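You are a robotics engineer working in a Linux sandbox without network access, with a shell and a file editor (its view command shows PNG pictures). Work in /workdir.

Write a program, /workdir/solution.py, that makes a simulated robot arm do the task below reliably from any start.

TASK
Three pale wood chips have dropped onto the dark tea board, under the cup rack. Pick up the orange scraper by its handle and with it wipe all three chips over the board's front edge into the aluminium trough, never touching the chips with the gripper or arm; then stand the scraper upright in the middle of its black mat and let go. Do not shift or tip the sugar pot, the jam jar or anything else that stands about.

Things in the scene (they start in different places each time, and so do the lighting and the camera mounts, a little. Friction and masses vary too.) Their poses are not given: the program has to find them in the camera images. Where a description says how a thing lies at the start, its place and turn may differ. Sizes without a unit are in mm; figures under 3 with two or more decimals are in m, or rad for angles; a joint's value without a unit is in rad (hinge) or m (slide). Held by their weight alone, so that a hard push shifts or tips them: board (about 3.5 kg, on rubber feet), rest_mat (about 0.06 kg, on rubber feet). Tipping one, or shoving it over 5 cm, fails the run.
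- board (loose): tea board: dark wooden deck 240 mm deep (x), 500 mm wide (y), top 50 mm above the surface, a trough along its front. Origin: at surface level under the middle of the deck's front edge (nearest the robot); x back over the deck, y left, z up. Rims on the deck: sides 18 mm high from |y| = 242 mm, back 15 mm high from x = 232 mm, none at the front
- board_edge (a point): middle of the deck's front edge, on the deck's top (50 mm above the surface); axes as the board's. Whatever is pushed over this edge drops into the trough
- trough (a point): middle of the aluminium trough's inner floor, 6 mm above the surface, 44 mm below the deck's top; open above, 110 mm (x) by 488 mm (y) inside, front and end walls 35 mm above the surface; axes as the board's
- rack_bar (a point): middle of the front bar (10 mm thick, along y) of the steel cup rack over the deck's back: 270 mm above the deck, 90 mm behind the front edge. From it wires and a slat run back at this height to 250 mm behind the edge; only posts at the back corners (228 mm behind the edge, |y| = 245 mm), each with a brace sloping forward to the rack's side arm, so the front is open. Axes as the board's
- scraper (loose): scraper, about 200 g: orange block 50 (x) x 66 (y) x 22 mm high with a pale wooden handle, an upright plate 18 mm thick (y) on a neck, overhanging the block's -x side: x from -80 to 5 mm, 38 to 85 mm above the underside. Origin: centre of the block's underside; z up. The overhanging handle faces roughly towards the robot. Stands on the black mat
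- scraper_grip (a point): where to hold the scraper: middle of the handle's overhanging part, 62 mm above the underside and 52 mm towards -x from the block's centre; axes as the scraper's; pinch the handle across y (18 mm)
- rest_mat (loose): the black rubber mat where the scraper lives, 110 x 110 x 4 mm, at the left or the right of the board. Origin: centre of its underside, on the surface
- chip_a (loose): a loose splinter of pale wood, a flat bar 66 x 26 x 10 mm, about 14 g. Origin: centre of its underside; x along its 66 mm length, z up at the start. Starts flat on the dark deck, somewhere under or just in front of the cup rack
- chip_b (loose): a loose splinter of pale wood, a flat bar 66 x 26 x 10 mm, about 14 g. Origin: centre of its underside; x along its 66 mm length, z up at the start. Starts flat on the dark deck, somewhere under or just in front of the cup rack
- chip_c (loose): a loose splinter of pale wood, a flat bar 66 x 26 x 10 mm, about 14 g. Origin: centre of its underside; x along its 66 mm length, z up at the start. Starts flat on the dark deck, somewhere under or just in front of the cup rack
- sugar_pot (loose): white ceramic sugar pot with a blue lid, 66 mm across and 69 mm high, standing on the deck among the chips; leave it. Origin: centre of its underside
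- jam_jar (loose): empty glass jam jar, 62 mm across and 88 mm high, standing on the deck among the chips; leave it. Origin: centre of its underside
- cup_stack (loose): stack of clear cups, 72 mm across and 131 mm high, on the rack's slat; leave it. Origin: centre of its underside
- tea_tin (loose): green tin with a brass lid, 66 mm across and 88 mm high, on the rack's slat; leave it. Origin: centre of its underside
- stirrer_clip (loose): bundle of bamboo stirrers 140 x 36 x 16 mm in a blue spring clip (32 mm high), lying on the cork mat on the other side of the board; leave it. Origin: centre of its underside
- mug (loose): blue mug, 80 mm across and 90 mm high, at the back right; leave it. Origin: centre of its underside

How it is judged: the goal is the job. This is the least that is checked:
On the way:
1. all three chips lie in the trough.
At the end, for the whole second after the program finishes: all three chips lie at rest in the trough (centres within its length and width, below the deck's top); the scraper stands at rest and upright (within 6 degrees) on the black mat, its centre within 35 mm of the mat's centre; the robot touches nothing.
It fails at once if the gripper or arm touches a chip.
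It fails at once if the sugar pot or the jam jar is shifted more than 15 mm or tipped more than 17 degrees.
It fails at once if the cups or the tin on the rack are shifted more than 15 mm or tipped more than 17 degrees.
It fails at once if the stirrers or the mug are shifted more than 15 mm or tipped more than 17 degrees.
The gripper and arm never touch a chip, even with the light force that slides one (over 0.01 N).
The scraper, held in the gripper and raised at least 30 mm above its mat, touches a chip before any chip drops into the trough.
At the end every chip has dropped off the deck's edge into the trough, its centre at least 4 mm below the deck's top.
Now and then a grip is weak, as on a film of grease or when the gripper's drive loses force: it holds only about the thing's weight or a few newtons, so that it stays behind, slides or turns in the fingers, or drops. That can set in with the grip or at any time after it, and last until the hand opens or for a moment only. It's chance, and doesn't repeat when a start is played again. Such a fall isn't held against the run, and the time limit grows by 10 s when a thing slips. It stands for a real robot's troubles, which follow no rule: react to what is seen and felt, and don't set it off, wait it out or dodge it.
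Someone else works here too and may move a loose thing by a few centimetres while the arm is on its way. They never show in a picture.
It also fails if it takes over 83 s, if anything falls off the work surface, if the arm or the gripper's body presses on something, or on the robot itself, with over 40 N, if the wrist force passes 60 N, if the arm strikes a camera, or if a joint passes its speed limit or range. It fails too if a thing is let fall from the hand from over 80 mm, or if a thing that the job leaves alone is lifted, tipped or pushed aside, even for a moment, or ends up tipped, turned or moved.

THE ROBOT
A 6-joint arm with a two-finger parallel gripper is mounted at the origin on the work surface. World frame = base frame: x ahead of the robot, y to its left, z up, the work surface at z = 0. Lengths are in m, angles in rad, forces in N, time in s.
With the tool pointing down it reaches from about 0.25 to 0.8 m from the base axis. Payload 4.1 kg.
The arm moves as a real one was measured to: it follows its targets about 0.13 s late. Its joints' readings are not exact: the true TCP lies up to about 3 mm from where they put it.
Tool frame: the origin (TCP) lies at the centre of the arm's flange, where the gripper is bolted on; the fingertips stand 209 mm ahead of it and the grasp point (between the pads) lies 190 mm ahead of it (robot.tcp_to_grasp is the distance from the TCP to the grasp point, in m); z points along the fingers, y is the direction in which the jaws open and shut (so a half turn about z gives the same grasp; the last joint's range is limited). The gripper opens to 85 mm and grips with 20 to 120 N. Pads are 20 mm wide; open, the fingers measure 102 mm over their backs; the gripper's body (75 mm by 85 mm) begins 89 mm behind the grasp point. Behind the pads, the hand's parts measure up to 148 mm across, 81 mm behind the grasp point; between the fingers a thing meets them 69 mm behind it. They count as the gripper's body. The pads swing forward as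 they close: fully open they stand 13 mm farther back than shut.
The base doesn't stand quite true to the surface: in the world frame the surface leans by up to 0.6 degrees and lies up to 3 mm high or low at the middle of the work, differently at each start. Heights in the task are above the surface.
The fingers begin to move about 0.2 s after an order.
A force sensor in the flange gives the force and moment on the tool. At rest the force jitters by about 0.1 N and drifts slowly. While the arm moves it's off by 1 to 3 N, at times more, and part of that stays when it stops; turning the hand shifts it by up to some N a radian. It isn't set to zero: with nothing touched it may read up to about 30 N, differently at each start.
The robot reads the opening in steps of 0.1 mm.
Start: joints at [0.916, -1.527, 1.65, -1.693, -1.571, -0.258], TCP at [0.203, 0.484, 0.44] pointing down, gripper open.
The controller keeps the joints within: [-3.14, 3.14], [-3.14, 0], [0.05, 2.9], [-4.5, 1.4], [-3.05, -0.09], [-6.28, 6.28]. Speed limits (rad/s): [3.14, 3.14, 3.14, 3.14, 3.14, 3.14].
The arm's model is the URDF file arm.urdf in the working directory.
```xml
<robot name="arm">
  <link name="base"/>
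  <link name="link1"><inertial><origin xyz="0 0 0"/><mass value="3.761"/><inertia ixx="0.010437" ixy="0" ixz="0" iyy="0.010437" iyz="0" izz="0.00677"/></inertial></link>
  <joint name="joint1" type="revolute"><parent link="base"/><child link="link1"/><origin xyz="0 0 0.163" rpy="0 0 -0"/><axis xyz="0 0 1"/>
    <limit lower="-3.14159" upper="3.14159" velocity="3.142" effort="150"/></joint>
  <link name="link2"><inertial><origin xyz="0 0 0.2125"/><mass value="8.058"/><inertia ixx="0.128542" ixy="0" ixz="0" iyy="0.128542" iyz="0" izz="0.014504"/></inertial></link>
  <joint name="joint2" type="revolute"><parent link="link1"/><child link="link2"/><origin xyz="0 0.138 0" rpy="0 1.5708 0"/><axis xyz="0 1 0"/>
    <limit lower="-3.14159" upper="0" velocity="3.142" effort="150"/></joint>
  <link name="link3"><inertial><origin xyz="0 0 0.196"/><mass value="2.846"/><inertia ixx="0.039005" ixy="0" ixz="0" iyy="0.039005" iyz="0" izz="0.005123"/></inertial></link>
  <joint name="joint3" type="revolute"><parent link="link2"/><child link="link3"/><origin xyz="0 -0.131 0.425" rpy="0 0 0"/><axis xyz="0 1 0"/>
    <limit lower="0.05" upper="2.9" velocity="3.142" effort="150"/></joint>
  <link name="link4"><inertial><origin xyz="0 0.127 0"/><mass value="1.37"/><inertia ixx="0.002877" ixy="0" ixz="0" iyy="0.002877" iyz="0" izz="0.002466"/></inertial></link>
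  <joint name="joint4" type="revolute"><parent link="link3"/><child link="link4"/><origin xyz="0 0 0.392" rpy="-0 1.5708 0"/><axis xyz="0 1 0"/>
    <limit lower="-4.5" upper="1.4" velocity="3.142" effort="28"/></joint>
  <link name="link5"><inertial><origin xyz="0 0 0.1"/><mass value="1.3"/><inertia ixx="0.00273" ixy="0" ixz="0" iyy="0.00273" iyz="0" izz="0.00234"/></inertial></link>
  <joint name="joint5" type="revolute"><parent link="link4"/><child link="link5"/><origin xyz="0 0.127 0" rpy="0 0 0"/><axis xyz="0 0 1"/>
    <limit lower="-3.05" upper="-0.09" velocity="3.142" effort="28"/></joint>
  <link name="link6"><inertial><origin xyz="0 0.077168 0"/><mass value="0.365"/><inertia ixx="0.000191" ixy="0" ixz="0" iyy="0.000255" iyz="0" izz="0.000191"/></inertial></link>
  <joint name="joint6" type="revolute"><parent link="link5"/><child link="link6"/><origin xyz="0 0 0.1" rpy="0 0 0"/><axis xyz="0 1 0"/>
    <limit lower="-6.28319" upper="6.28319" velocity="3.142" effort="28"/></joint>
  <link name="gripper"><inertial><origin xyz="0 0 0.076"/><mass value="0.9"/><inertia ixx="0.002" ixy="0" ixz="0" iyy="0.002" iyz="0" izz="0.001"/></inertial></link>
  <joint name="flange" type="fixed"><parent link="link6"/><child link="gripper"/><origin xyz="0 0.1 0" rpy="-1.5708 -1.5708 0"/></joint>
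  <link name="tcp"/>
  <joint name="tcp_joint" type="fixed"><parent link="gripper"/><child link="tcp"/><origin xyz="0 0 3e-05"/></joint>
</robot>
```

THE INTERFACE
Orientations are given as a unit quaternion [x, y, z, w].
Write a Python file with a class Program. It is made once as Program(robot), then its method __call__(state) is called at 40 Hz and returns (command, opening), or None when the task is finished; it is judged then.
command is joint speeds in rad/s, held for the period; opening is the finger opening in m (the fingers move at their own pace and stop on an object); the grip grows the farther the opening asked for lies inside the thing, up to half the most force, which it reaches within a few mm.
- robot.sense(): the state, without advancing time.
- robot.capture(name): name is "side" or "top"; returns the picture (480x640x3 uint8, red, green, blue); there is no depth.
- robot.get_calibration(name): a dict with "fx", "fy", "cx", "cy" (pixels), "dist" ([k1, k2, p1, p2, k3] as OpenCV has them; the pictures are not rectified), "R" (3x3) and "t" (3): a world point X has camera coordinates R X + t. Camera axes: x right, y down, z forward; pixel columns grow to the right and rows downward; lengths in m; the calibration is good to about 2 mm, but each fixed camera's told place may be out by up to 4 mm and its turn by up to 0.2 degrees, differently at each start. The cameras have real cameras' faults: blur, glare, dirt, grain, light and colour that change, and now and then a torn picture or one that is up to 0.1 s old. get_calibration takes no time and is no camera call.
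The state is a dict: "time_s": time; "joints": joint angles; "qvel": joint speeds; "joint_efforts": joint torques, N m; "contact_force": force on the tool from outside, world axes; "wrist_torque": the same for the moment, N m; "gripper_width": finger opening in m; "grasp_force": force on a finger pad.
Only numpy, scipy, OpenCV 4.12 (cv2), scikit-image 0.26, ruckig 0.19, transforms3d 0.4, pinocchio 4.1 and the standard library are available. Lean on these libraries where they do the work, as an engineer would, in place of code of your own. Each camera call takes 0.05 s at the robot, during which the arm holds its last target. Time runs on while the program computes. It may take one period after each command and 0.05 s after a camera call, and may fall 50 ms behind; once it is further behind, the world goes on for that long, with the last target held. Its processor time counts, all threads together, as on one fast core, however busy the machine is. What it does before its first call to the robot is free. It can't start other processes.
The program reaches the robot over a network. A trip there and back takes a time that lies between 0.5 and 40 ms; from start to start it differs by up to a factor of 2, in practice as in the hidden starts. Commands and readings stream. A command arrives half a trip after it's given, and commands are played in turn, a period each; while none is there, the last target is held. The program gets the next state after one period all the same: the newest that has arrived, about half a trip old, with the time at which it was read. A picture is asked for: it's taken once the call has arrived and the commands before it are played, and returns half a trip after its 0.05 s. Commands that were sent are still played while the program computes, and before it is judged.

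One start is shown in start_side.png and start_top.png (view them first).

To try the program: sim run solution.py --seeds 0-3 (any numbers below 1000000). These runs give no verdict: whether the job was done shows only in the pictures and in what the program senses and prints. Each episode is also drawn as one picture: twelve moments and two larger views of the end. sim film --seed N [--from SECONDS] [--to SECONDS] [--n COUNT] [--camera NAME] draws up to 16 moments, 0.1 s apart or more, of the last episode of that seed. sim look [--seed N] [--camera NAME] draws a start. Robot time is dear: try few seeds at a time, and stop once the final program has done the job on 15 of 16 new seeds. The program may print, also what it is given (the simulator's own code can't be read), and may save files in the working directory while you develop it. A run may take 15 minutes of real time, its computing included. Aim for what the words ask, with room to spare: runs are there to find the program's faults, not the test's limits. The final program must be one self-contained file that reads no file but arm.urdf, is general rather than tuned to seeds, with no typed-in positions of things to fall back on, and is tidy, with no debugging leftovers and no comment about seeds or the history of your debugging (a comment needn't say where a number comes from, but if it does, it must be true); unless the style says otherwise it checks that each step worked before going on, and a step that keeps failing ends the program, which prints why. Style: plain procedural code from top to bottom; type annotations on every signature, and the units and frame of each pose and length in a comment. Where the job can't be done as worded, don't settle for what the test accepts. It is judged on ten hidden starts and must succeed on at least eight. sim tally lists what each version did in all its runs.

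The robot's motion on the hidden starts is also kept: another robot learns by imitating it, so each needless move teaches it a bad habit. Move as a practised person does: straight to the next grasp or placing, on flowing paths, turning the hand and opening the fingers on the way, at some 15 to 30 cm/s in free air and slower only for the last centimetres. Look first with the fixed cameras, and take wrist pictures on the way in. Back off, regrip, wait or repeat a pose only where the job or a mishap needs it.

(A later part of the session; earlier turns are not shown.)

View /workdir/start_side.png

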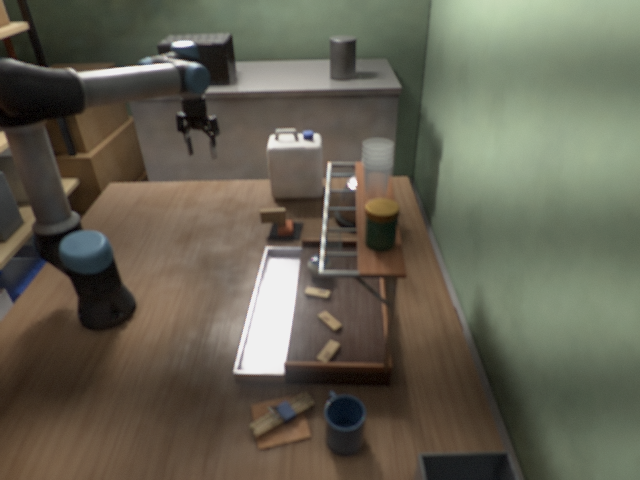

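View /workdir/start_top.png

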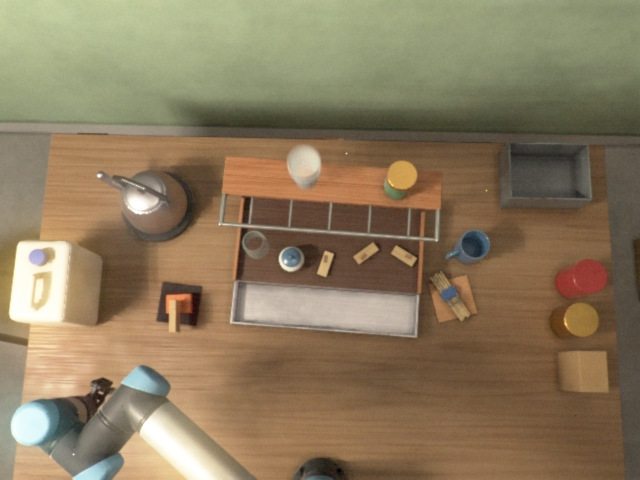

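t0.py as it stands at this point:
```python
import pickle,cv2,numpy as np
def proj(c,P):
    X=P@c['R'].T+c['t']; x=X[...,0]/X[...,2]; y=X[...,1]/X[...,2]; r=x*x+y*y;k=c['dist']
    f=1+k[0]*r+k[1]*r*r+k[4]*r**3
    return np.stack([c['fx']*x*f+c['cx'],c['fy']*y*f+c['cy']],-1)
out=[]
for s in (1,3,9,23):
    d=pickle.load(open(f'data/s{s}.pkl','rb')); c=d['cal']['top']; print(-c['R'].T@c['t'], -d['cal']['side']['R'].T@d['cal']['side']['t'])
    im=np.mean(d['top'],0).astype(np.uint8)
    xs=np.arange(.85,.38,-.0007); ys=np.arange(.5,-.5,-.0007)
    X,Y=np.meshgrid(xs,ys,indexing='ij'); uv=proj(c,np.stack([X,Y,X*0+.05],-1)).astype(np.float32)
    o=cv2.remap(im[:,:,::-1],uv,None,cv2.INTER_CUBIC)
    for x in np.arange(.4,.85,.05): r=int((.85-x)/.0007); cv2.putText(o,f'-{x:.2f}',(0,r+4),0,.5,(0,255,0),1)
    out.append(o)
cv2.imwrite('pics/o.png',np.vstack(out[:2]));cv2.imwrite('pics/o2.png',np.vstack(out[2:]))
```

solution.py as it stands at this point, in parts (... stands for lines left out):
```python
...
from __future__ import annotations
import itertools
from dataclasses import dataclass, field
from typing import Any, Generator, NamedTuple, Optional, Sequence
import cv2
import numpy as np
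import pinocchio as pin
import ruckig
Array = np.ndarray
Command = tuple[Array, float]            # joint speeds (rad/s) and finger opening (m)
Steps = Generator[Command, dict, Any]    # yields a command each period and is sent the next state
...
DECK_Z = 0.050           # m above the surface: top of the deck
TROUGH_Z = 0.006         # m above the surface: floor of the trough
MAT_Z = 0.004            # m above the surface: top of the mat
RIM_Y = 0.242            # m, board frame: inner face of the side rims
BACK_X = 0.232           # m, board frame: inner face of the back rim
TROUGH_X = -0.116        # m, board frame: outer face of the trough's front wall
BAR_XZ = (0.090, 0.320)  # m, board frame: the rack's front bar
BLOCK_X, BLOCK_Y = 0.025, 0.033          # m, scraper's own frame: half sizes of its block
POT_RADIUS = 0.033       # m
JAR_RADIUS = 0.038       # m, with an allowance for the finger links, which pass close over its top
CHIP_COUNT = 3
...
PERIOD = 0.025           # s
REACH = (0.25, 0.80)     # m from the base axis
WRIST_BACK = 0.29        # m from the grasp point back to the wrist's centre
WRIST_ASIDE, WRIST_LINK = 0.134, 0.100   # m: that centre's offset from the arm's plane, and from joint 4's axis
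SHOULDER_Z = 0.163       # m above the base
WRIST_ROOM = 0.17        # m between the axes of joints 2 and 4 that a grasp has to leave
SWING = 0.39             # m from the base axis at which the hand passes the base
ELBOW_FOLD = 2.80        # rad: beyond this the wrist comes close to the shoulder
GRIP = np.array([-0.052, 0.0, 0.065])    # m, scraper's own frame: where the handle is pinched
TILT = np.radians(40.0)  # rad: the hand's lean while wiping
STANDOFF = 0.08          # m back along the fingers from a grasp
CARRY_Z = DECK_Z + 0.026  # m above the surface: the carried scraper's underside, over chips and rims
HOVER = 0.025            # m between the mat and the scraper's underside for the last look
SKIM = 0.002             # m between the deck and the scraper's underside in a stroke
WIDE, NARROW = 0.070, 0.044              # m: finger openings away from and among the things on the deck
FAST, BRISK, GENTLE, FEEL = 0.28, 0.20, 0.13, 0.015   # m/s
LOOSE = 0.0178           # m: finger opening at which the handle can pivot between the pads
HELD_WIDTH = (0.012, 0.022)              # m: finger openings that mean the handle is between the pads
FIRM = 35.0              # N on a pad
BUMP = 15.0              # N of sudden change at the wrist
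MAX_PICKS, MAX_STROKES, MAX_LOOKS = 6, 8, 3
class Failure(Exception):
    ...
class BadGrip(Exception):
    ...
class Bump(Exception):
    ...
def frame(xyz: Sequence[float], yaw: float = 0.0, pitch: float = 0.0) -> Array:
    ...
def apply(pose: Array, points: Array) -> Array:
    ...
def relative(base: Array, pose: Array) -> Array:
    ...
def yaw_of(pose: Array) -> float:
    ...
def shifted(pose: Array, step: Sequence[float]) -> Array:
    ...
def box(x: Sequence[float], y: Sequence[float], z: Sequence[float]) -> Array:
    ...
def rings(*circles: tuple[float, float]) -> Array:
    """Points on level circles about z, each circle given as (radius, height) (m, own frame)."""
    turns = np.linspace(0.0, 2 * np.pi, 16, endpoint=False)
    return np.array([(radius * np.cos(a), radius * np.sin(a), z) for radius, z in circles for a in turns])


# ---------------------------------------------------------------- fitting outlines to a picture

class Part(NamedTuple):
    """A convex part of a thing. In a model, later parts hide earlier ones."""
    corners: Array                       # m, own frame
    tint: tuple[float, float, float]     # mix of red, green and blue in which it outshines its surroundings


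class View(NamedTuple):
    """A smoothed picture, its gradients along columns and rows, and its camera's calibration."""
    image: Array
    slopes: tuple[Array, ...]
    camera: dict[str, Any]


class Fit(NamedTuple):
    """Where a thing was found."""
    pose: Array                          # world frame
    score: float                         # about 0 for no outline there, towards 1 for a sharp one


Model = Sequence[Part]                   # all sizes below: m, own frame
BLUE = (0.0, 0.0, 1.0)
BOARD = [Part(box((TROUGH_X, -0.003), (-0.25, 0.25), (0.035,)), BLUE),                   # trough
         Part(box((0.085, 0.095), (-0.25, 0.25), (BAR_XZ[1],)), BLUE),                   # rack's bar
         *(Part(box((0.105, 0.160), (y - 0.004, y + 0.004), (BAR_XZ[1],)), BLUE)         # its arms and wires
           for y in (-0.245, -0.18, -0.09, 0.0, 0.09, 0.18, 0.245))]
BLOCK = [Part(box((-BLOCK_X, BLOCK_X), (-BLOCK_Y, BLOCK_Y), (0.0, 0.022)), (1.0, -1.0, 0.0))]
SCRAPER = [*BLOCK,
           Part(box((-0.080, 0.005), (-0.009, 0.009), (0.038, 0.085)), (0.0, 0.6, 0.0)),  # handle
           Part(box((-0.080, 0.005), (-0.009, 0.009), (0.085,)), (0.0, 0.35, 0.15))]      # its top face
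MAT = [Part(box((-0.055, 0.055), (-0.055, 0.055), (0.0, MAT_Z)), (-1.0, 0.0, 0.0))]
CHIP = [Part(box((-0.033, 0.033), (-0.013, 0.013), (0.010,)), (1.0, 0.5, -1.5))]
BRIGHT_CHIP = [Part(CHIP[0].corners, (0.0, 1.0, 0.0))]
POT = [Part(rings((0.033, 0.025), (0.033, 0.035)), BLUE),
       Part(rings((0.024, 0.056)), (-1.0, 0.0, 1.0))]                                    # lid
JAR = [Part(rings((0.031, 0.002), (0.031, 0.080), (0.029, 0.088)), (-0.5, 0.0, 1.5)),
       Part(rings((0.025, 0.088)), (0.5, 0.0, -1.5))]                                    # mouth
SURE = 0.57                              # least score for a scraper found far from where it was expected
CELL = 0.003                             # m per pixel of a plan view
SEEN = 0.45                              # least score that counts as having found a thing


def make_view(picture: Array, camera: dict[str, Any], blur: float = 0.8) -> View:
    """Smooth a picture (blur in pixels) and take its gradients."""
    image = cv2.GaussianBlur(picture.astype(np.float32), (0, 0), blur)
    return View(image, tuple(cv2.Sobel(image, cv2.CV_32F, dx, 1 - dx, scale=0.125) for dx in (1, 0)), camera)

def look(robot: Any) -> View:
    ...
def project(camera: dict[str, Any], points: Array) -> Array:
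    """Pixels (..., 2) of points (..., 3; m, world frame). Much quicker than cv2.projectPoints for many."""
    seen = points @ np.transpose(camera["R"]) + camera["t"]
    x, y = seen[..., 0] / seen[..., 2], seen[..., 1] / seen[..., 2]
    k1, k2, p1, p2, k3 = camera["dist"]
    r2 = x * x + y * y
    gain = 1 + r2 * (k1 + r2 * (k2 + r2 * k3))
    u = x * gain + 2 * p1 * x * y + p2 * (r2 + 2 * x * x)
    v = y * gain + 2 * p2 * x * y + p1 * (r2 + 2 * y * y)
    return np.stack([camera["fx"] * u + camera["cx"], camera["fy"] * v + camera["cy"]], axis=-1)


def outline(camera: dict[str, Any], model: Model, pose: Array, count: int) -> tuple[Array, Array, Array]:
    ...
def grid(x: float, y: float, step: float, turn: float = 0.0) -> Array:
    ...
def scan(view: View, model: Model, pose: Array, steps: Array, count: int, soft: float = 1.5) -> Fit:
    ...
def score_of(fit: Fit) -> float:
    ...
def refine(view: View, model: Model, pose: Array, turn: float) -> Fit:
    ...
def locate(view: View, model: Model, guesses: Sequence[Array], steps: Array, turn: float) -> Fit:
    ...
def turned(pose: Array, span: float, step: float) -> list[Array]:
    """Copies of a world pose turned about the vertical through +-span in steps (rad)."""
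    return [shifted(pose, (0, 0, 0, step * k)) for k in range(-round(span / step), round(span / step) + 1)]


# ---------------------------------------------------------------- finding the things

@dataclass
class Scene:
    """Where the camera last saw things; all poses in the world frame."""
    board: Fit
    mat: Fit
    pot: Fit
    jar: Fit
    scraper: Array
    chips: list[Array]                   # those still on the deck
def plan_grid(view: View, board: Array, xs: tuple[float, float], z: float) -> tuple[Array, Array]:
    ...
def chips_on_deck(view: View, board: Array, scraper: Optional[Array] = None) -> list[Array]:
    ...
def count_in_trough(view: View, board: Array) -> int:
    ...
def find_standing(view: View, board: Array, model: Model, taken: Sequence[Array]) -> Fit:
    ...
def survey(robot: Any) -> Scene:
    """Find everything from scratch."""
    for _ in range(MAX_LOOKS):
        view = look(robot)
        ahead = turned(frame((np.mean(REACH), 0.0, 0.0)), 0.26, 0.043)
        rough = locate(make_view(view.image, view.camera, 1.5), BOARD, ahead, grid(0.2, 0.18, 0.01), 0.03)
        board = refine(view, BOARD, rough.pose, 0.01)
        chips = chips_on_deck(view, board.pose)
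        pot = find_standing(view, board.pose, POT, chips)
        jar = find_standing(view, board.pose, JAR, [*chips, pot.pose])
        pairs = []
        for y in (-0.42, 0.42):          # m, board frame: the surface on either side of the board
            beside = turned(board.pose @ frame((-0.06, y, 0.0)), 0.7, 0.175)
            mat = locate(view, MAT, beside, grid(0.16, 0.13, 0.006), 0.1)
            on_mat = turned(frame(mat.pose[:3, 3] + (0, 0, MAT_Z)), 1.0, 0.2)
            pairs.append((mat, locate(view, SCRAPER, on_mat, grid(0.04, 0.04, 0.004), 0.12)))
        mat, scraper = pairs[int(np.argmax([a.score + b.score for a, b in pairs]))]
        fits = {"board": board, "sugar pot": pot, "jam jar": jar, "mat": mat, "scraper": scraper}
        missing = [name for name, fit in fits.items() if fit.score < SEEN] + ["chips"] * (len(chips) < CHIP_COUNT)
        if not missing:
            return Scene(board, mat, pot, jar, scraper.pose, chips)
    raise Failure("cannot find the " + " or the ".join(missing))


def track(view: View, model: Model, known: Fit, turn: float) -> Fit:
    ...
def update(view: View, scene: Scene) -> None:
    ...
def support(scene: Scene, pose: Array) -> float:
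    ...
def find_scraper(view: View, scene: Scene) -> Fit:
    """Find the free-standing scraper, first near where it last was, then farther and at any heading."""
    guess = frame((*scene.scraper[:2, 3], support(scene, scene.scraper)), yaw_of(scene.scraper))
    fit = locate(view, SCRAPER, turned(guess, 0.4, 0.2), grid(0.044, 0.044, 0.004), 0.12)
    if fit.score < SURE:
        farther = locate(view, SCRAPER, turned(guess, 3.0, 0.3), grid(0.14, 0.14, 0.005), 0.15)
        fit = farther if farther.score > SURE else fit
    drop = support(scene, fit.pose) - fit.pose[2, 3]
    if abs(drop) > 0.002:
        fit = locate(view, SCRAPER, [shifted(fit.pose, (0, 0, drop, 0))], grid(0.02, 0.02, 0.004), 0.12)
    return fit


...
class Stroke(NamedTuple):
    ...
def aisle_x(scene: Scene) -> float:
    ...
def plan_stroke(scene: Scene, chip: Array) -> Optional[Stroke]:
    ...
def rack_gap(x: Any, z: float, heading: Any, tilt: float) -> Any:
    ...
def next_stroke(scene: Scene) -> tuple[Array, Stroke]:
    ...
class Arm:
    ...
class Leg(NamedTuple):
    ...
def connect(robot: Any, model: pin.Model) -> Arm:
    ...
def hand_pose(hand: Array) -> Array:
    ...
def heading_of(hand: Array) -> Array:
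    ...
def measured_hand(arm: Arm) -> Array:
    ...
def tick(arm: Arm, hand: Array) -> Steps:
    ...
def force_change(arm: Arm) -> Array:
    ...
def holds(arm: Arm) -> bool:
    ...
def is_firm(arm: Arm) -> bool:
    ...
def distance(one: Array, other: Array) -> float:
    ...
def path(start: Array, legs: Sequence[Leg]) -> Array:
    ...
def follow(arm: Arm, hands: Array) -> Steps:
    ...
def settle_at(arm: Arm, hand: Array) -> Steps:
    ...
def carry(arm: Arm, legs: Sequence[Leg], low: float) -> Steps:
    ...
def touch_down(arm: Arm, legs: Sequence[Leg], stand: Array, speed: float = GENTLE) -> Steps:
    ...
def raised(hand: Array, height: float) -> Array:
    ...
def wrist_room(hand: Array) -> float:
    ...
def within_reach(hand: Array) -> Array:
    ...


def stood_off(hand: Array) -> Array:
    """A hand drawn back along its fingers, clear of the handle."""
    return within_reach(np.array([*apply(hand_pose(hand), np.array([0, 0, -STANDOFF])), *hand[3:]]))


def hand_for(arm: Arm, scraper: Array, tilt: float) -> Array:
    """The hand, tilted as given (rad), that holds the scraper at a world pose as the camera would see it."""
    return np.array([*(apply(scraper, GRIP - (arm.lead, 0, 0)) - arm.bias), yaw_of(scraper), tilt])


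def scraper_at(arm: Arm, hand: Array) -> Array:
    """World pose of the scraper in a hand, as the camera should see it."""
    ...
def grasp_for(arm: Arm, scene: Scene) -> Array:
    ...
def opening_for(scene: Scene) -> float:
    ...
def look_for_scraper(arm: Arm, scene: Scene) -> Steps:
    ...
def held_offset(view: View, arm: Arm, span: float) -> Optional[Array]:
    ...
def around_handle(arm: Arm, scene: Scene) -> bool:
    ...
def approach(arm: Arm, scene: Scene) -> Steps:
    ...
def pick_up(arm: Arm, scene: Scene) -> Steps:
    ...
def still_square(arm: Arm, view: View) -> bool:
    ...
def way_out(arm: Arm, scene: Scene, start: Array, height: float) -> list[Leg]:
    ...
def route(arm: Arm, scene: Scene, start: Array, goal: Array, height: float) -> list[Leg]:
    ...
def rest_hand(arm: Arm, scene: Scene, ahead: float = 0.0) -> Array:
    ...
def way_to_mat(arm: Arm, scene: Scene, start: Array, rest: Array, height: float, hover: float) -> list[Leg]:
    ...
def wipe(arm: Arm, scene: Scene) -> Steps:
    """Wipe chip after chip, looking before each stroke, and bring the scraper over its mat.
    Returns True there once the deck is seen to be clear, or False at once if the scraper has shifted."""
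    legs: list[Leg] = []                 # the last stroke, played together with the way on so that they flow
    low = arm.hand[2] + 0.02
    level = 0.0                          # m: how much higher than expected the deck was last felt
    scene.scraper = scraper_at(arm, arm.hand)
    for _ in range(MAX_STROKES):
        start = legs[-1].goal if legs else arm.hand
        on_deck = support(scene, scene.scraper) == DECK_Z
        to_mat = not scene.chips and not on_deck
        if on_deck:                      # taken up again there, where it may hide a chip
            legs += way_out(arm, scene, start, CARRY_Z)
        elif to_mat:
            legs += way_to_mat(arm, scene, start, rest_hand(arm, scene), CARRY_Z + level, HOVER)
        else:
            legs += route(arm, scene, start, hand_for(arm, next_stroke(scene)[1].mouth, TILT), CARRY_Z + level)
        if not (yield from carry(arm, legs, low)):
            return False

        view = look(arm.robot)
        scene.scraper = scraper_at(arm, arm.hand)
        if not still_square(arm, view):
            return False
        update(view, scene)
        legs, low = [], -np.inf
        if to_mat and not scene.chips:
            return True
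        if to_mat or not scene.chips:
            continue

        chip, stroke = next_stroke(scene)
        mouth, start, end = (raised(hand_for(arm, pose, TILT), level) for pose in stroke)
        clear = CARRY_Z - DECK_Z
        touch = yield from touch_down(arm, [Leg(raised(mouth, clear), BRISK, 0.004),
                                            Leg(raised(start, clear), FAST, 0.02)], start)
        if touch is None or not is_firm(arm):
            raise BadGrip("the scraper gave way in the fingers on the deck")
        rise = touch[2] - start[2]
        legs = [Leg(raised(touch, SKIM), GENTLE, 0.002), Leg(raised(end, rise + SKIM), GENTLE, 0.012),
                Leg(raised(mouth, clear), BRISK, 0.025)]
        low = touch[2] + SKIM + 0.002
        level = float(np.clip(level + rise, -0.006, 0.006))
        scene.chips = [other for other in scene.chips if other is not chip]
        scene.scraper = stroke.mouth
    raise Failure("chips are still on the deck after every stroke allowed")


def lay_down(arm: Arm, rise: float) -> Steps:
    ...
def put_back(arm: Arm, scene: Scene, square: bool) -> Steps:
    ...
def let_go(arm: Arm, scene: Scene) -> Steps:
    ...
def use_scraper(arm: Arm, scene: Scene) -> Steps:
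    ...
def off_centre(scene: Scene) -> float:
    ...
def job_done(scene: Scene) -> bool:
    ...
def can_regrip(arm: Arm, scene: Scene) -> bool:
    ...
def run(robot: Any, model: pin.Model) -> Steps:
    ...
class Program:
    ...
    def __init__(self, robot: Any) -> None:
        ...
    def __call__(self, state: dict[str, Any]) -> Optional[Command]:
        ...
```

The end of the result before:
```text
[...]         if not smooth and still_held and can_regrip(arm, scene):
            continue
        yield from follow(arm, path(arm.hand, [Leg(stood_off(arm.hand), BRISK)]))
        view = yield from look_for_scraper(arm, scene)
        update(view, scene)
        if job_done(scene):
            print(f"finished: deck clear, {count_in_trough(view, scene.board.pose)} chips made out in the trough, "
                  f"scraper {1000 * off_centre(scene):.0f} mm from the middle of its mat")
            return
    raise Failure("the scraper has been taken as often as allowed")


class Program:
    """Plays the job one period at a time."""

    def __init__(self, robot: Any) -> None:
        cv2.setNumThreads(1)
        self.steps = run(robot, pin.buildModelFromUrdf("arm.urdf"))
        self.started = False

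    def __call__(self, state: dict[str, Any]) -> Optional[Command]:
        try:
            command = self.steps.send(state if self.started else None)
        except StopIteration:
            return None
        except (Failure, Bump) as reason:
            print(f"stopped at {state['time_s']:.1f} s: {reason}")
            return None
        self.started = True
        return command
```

```bash
cd /workdir; python3 - <<'E'
s=open('solution.py').read()
def rep(a,b):
    global s
    assert s.count(a)==1,a
    s=s.replace(a,b)
a="SURE = 0.57                              # least score for a scraper found far from where it was expected\n"
b="CELL = 0.003                             # m per pixel of a plan view\n"
c="SEEN = 0.45                              # least score that counts as having found a thing\n"
rep(a+b+c,"\n"+c+a+b)
rep("    low = arm.hand[2] + 0.02\n","    low = arm.hand[2] + 0.02             # m, world frame: see carry\n")
rep("        clear = CARRY_Z - DECK_Z\n","        clear = CARRY_Z - DECK_Z         # m above the deck\n")
rep("        rise = touch[2] - start[2]\n","        rise = touch[2] - start[2]       # m\n")
rep("        mouth, start, end = (raised(hand_for(arm, pose, TILT), level) for pose in stroke)\n","        mouth, start, end = (raised(hand_for(arm, pose, TILT), level) for pose in stroke)    # hands\n")
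rep("    scraper: Array\n    chips: list[Array]                   # those still on the deck","    scraper: Array                       # pose\n    chips: list[Array]                   # poses of those still on the deck")
rep("    drop = support(scene, fit.pose) - fit.pose[2, 3]\n","    drop = support(scene, fit.pose) - fit.pose[2, 3]         # m: it may stand on another level than guessed\n")
rep('''    """Find everything from scratch."""''','''    """Find everything from scratch, beginning with the board somewhere in the arm's reach."""''')
rep(" Much quicker than cv2.projectPoints for many."," Quicker than cv2.projectPoints for many.")
open('solution.py','w').write(s)
import solution as S,numpy as np,pickle,cv2,timeit
c=pickle.load(open('data/s0.pkl','rb'))['cal']['top']; P=np.random.rand(13000,3)*.3
print(timeit.timeit(lambda:S.project(c,P),number=10),timeit.timeit(lambda:cv2.projectPoints(P,cv2.Rodrigues(c['R'])[0],c['t'],np.eye(3),c['dist']),number=10))
E
awk 'length>120' solution.py; sim run solution.py --seeds 100-107 | tee final1.txt
```

```text
0.00839187400015362 0.0774106449998726
seed 100: ran (23.8 s, 0.42 s of it while the program computed)
  peaks (forces smoothed over 0.04 s; joint_speed as a share of its limit): {'wrist_N': 5.86, 'joint_speed': 0.39}
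  printed:
    finished: deck clear, 3 chips made out in the trough, scraper 8 mm from the middle of its mat
seed 101: ran (25.91 s, 0.28 s of it while the program computed)
  peaks (forces smoothed over 0.04 s; joint_speed as a share of its limit): {'wrist_N': 8.82, 'joint_speed': 0.37}
  printed:
    finished: deck clear, 3 chips made out in the trough, scraper 3 mm from the middle of its mat
seed 102: ran (24.83 s, 0.26 s of it while the program computed)
  peaks (forces smoothed over 0.04 s; joint_speed as a share of its limit): {'wrist_N': 7.46, 'joint_speed': 0.39}
  printed:
    finished: deck clear, 3 chips made out in the trough, scraper 3 mm from the middle of its mat
seed 103: ran (21.54 s, 0.2 s of it while the program computed)
  peaks (forces smoothed over 0.04 s; joint_speed as a share of its limit): {'wrist_N': 6.07, 'joint_speed': 0.32}
  printed:
    finished: deck clear, 3 chips made out in the trough, scraper 1 mm from the middle of its mat
seed 104: ran (23.15 s, 0.31 s of it while the program computed)
  peaks (forces smoothed over 0.04 s; joint_speed as a share of its limit): {'wrist_N': 5.3, 'joint_speed': 0.37}
  printed:
    finished: deck clear, 3 chips made out in the trough, scraper 0 mm from the middle of its mat
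seed 105: ran (25.89 s, 0.28 s of it while the program computed)
  peaks (forces smoothed over 0.04 s; joint_speed as a share of its limit): {'wrist_N': 7.74, 'joint_speed': 0.42}
  printed:
    finished: deck clear, 3 chips made out in the trough, scraper 0 mm from the middle of its mat
seed 106: ran (27.13 s, 0.29 s of it while the program computed)
  peaks (forces smoothed over 0.04 s; joint_speed as a share of its limit): {'wrist_N': 7.19, 'joint_speed': 0.3}
  printed:
    the scraper may have shifted in the fingers: standing it on the mat
    the scraper slipped out of the fingers: taking the scraper again
    finished: deck clear, 3 chips made out in the trough, scraper 3 mm from the middle of its mat
seed 107: ran (25.12 s, 0.36 s of it while the program computed)
  peaks (forces smoothed over 0.04 s; joint_speed as a share of its limit): {'wrist_N': 10.61, 'joint_speed': 0.41}
  printed:
    finished: deck clear, 3 chips made out in the trough, scraper 1 mm from the middle of its mat
seed 100 drawn, picture: /workdir/pics/film_69_100.png
seed 101 drawn, picture: /workdir/pics/film_69_101.png
seed 102 drawn, picture: /workdir/pics/film_69_102.png
seed 103 drawn, picture: /workdir/pics/film_69_103.png
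seed 104 drawn, picture: /workdir/pics/film_69_104.png
seed 105 drawn, picture: /workdir/pics/film_69_105.png
seed 106 drawn, picture: /workdir/pics/film_69_106.png
seed 107 drawn, picture: /workdir/pics/film_69_107.png
8 run
```

View /workdir/pics/film_69_106.png

```bash
cd /workdir; sim run solution.py --seeds 108-115 | tee final2.txt
```

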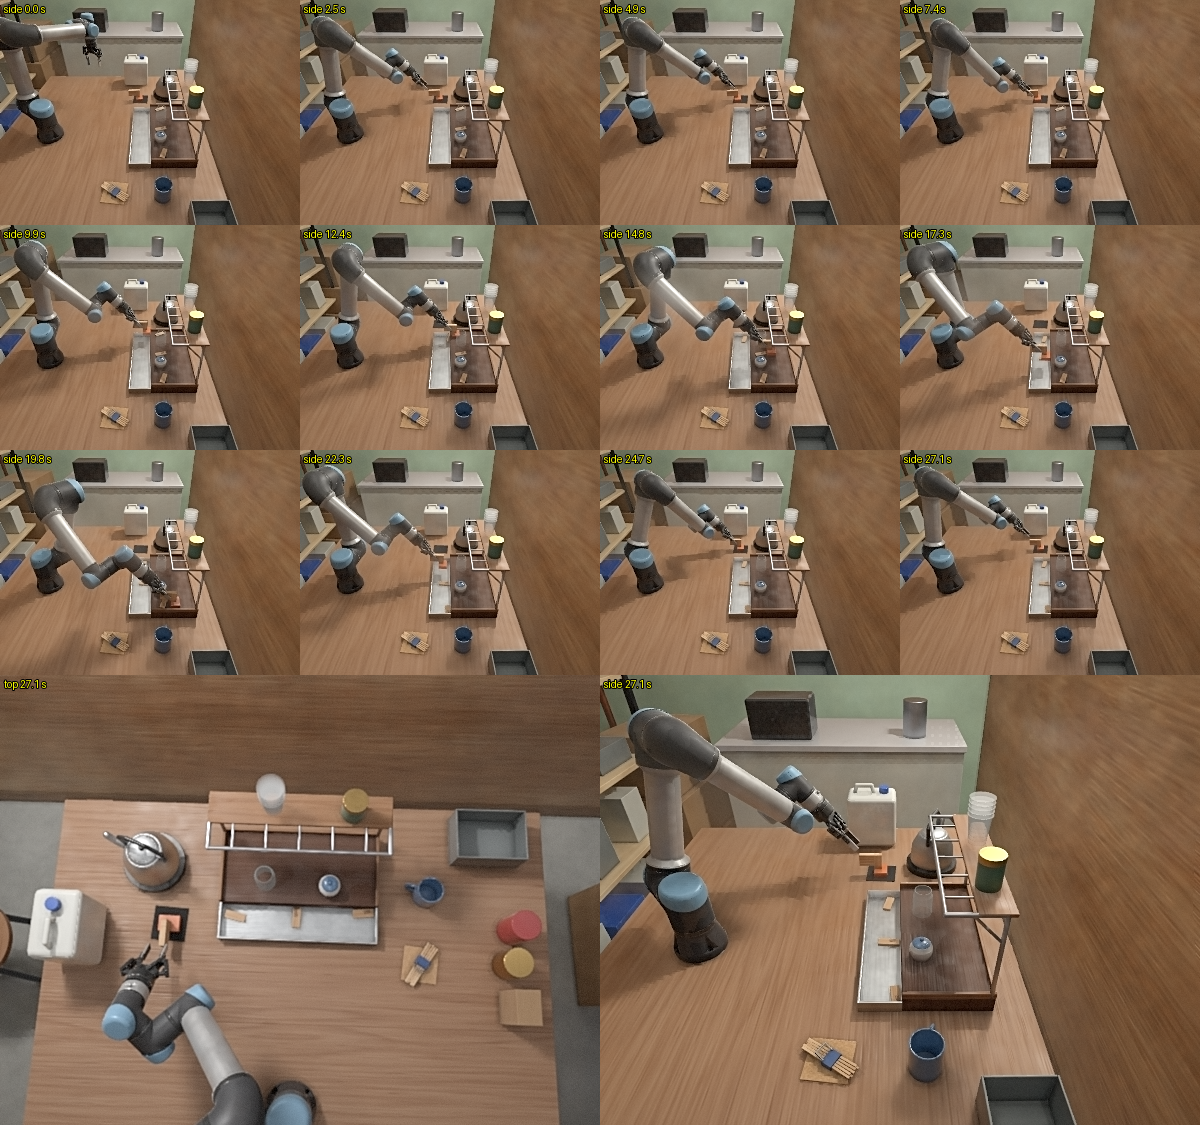

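```text
seed 108: ran (25.62 s, 0.23 s of it while the program computed)
  peaks (forces smoothed over 0.04 s; joint_speed as a share of its limit): {'wrist_N': 10.5, 'joint_speed': 0.33}
  printed:
    the grip is weak: taking the scraper again
    finished: deck clear, 3 chips made out in the trough, scraper 1 mm from the middle of its mat
seed 109: ran (22.48 s, 0.42 s of it while the program computed)
  peaks (forces smoothed over 0.04 s; joint_speed as a share of its limit): {'wrist_N': 8.25, 'joint_speed': 0.42}
  printed:
    finished: deck clear, 3 chips made out in the trough, scraper 2 mm from the middle of its mat
seed 110: ran (22.68 s, 0.36 s of it while the program computed)
  peaks (forces smoothed over 0.04 s; joint_speed as a share of its limit): {'wrist_N': 5.19, 'joint_speed': 0.31}
  printed:
    finished: deck clear, 3 chips made out in the trough, scraper 2 mm from the middle of its mat
seed 111: ran (24.29 s, 0.3 s of it while the program computed)
  peaks (forces smoothed over 0.04 s; joint_speed as a share of its limit): {'wrist_N': 5.77, 'joint_speed': 0.43}
  printed:
    the grip is weak: taking the scraper again
    finished: deck clear, 3 chips made out in the trough, scraper 1 mm from the middle of its mat
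seed 112: ran (22.08 s, 0.29 s of it while the program computed)
  peaks (forces smoothed over 0.04 s; joint_speed as a share of its limit): {'wrist_N': 8.47, 'joint_speed': 0.31}
  printed:
    finished: deck clear, 3 chips made out in the trough, scraper 1 mm from the middle of its mat
seed 113: ran (25.27 s, 0.37 s of it while the program computed)
  peaks (forces smoothed over 0.04 s; joint_speed as a share of its limit): {'wrist_N': 10.38, 'joint_speed': 0.43}
  printed:
    finished: deck clear, 3 chips made out in the trough, scraper 2 mm from the middle of its mat
seed 114: ran (29.55 s, 0.28 s of it while the program computed)
  peaks (forces smoothed over 0.04 s; joint_speed as a share of its limit): {'wrist_N': 15.9, 'joint_speed': 0.37}
  printed:
    the scraper may have shifted in the fingers: standing it on the mat
    finished: deck clear, 3 chips made out in the trough, scraper 1 mm from the middle of its mat
seed 115: ran (25.62 s, 0.42 s of it while the program computed)
  peaks (forces smoothed over 0.04 s; joint_speed as a share of its limit): {'wrist_N': 9.87, 'joint_speed': 0.37}
  printed:
    finished: deck clear, 3 chips made out in the trough, scraper 2 mm from the middle of its mat
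seed 108 drawn, picture: /workdir/pics/film_77_108.png
seed 109 drawn, picture: /workdir/pics/film_77_109.png
seed 110 drawn, picture: /workdir/pics/film_77_110.png
seed 111 drawn, picture: /workdir/pics/film_77_111.png
seed 112 drawn, picture: /workdir/pics/film_77_112.png
seed 113 drawn, picture: /workdir/pics/film_77_113.png
seed 114 drawn, picture: /workdir/pics/film_77_114.png
seed 115 drawn, picture: /workdir/pics/film_77_115.png
8 run
```

```bash
cd /workdir; python3 - <<'E'
import cv2,glob,numpy as np
ims=[]
for s in range(100,116):
    im=cv2.imread(glob.glob(f'pics/film_*_{s}.png')[0]); o=cv2.resize(im[675+85:675+345,110:490],None,fx=1.15,fy=1.15,interpolation=cv2.INTER_CUBIC)
    cv2.putText(o,str(s),(5,20),0,.7,(0,255,0),2); ims.append(o)
cv2.imwrite('pics/o.png',np.vstack([np.hstack(ims[i:i+4]) for i in range(0,16,4)]))
E
sim tally solution.py; sim tally | tail -30
```

View /workdir/pics/o.png

View /workdir/pics/film_77_114.png

```text
version 1, probe.py: 2 runs, on seeds 0-1; peak wrist force 0 N, highest fall 0 mm, largest shift of a thing to be left alone 0 mm
version 2, probe.py: 22 runs, on seeds 2-23; peak wrist force 0 N, highest fall 0 mm, largest shift of a thing to be left alone 0 mm
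version 3, dev.py: 3 runs, on seeds 0-2; peak wrist force 23 N, highest fall 17 mm, largest shift of a thing to be left alone 0 mm
version 4, dev.py: 14 runs, on seeds 0-13; peak wrist force 9 N, highest fall 19 mm, largest shift of a thing to be left alone 0 mm
version 5, dev.py: 6 runs, on seeds 0-5; peak wrist force 21 N, highest fall 41 mm, largest shift of a thing to be left alone 0 mm
version 6, dev.py: 6 runs, on seeds 14-19; peak wrist force 25 N, highest fall 19 mm, largest shift of a thing to be left alone 0 mm
version 7, dev.py: 4 runs, on seeds 20-23; peak wrist force 10 N, highest fall 18 mm, largest shift of a thing to be left alone 0 mm
version 8, dev.py: 4 runs, on seeds 20-23; peak wrist force 10 N, highest fall 18 mm, largest shift of a thing to be left alone 0 mm
version 9, solution.py as it stands: 16 runs, on seeds 100-115; peak wrist force 16 N, highest fall 19 mm, largest shift of a thing to be left alone 0 mm
version 1, probe.py: 2 runs, on seeds 0-1; peak wrist force 0 N, highest fall 0 mm, largest shift of a thing to be left alone 0 mm
version 2, probe.py: 22 runs, on seeds 2-23; peak wrist force 0 N, highest fall 0 mm, largest shift of a thing to be left alone 0 mm
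version 3, dev.py: 3 runs, on seeds 0-2; peak wrist force 23 N, highest fall 17 mm, largest shift of a thing to be left alone 0 mm
version 4, dev.py: 14 runs, on seeds 0-13; peak wrist force 9 N, highest fall 19 mm, largest shift of a thing to be left alone 0 mm
version 5, dev.py: 6 runs, on seeds 0-5; peak wrist force 21 N, highest fall 41 mm, largest shift of a thing to be left alone 0 mm
version 6, dev.py: 6 runs, on seeds 14-19; peak wrist force 25 N, highest fall 19 mm, largest shift of a thing to be left alone 0 mm
version 7, dev.py: 4 runs, on seeds 20-23; peak wrist force 10 N, highest fall 18 mm, largest shift of a thing to be left alone 0 mm
version 8, dev.py: 4 runs, on seeds 20-23; peak wrist force 10 N, highest fall 18 mm, largest shift of a thing to be left alone 0 mm
version 9, solution.py as it stands: 16 runs, on seeds 100-115; peak wrist force 16 N, highest fall 19 mm, largest shift of a thing to be left alone 0 mm
```

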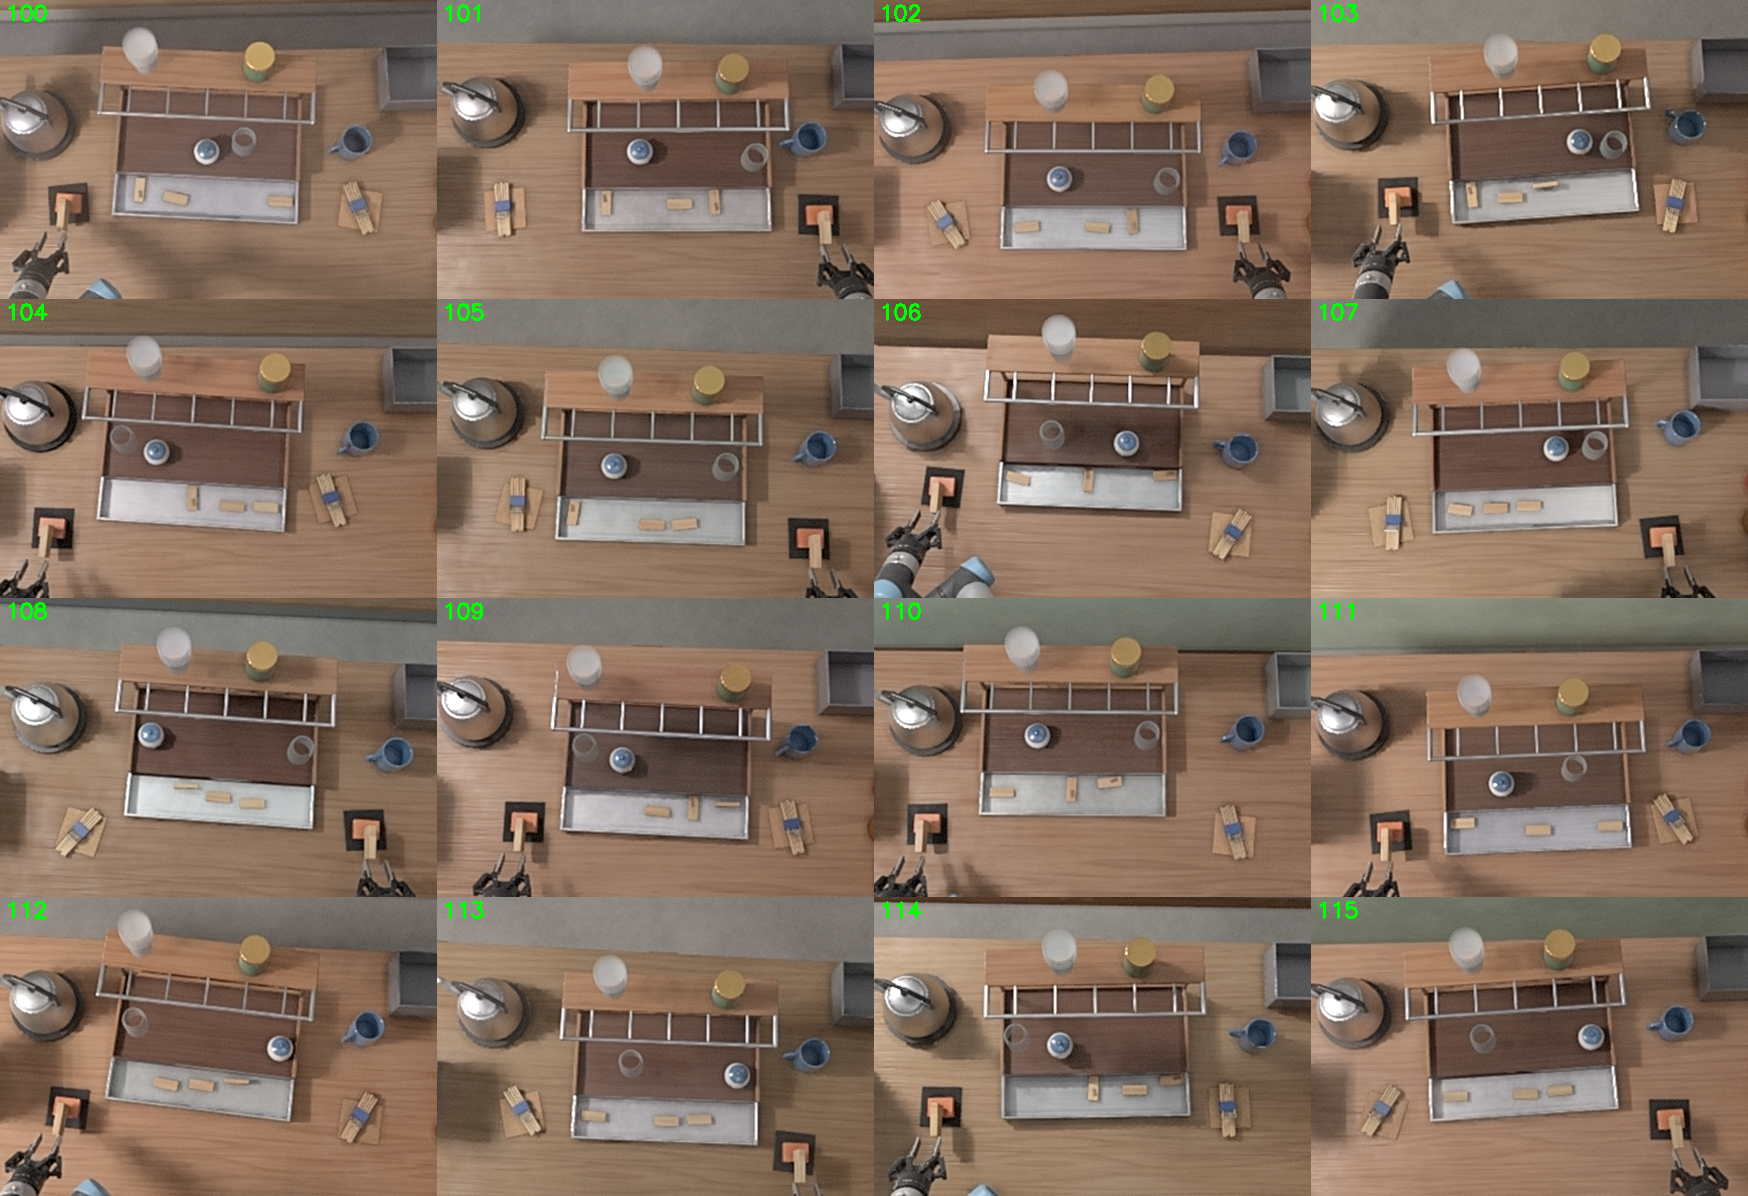

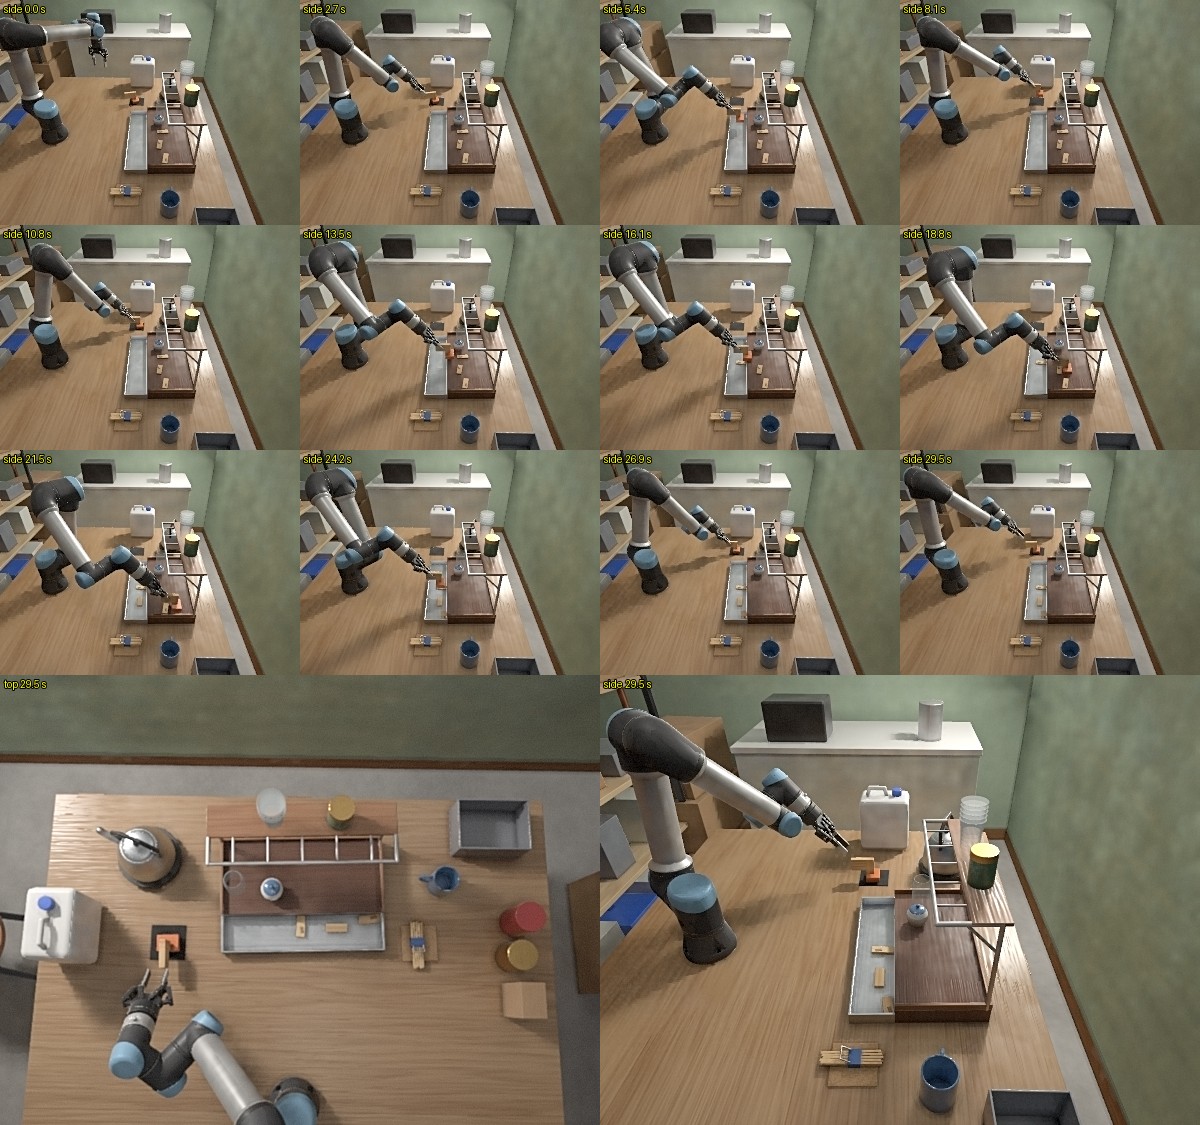

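```bash
cd /workdir; f=$(sim film --seed 114 --from 4.0 --to 6.2 --n 12 --camera side | awk '{print $2}'); python3 - $f <<'E'
import cv2,numpy as np,sys
im=cv2.imread(sys.argv[1]); print(im.shape); w=im.shape[1]//4 if im.shape[0]==675 else im.shape[1]//3; h=w*3//4; nc=im.shape[1]//w
t=[im[(k//nc)*h:(k//nc+1)*h,(k%nc)*w:(k%nc+1)*w] for k in range(12)]
t=[cv2.resize(x[int(.32*h):int(.62*h),int(.33*w):int(.58*w)],(400,360),interpolation=cv2.INTER_CUBIC) for x in t]
cv2.imwrite('pics/o.png',np.vstack([np.hstack(t[i:i+4]) for i in (0,4,8)]))
E
```

View /workdir/pics/o.png

```text
(675, 1200, 3)
```

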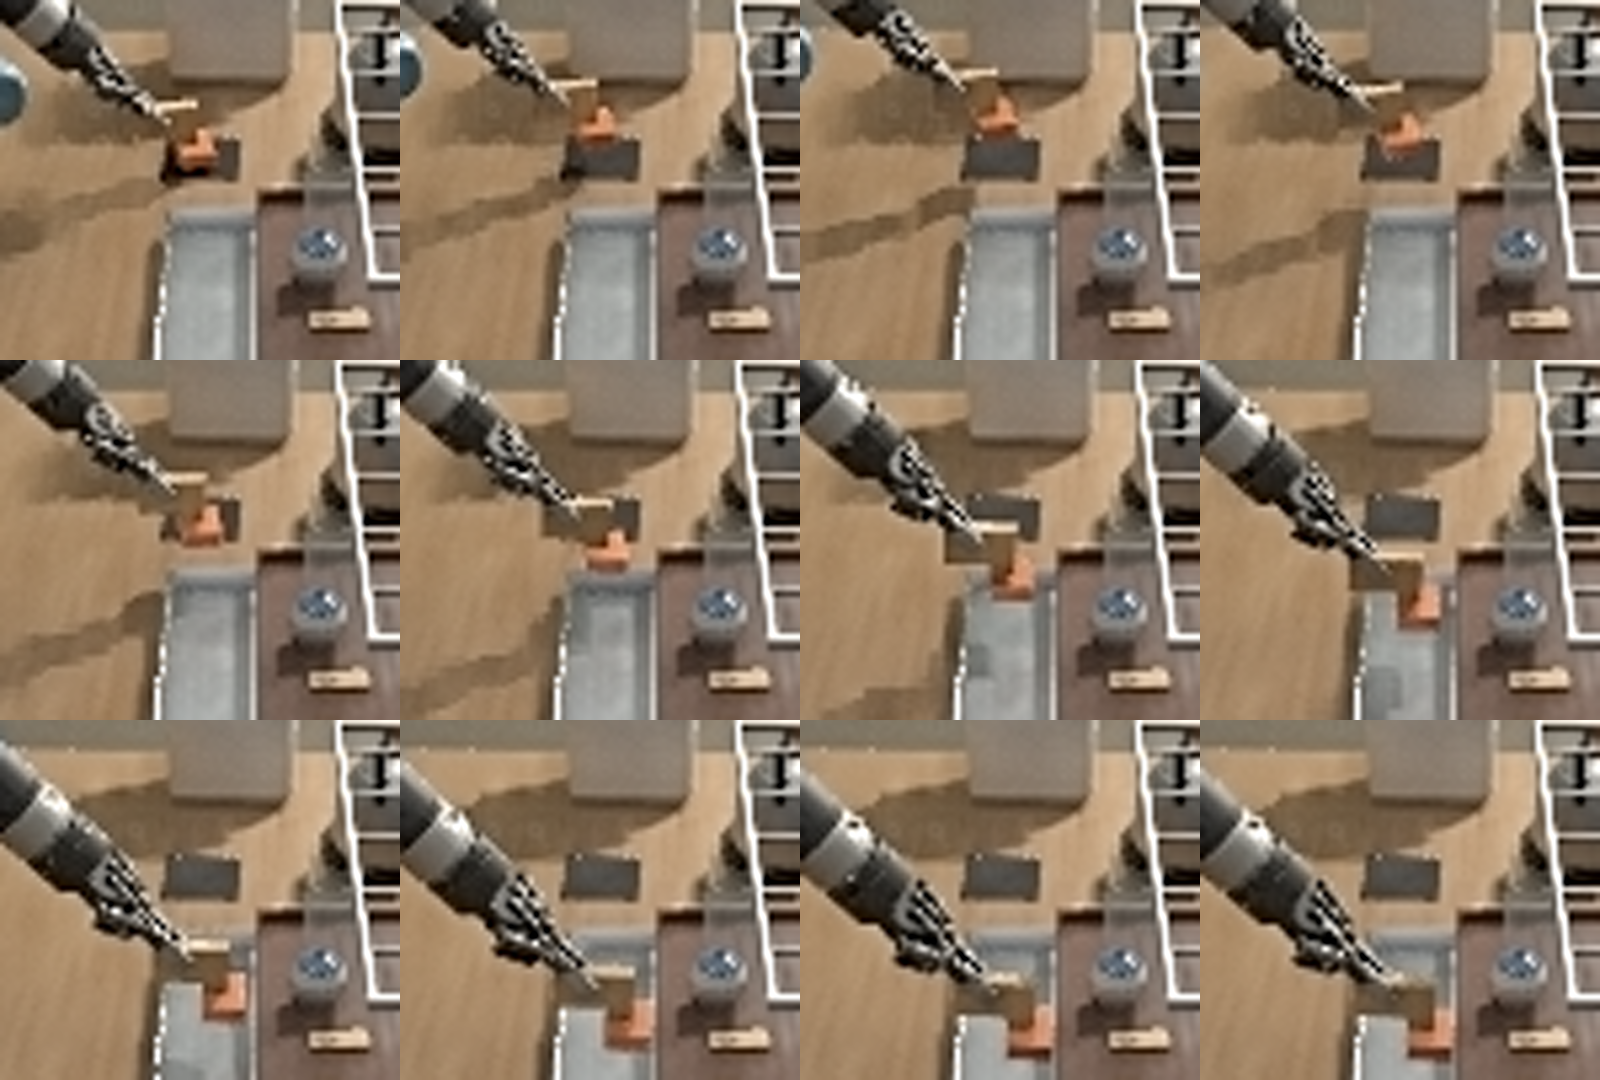

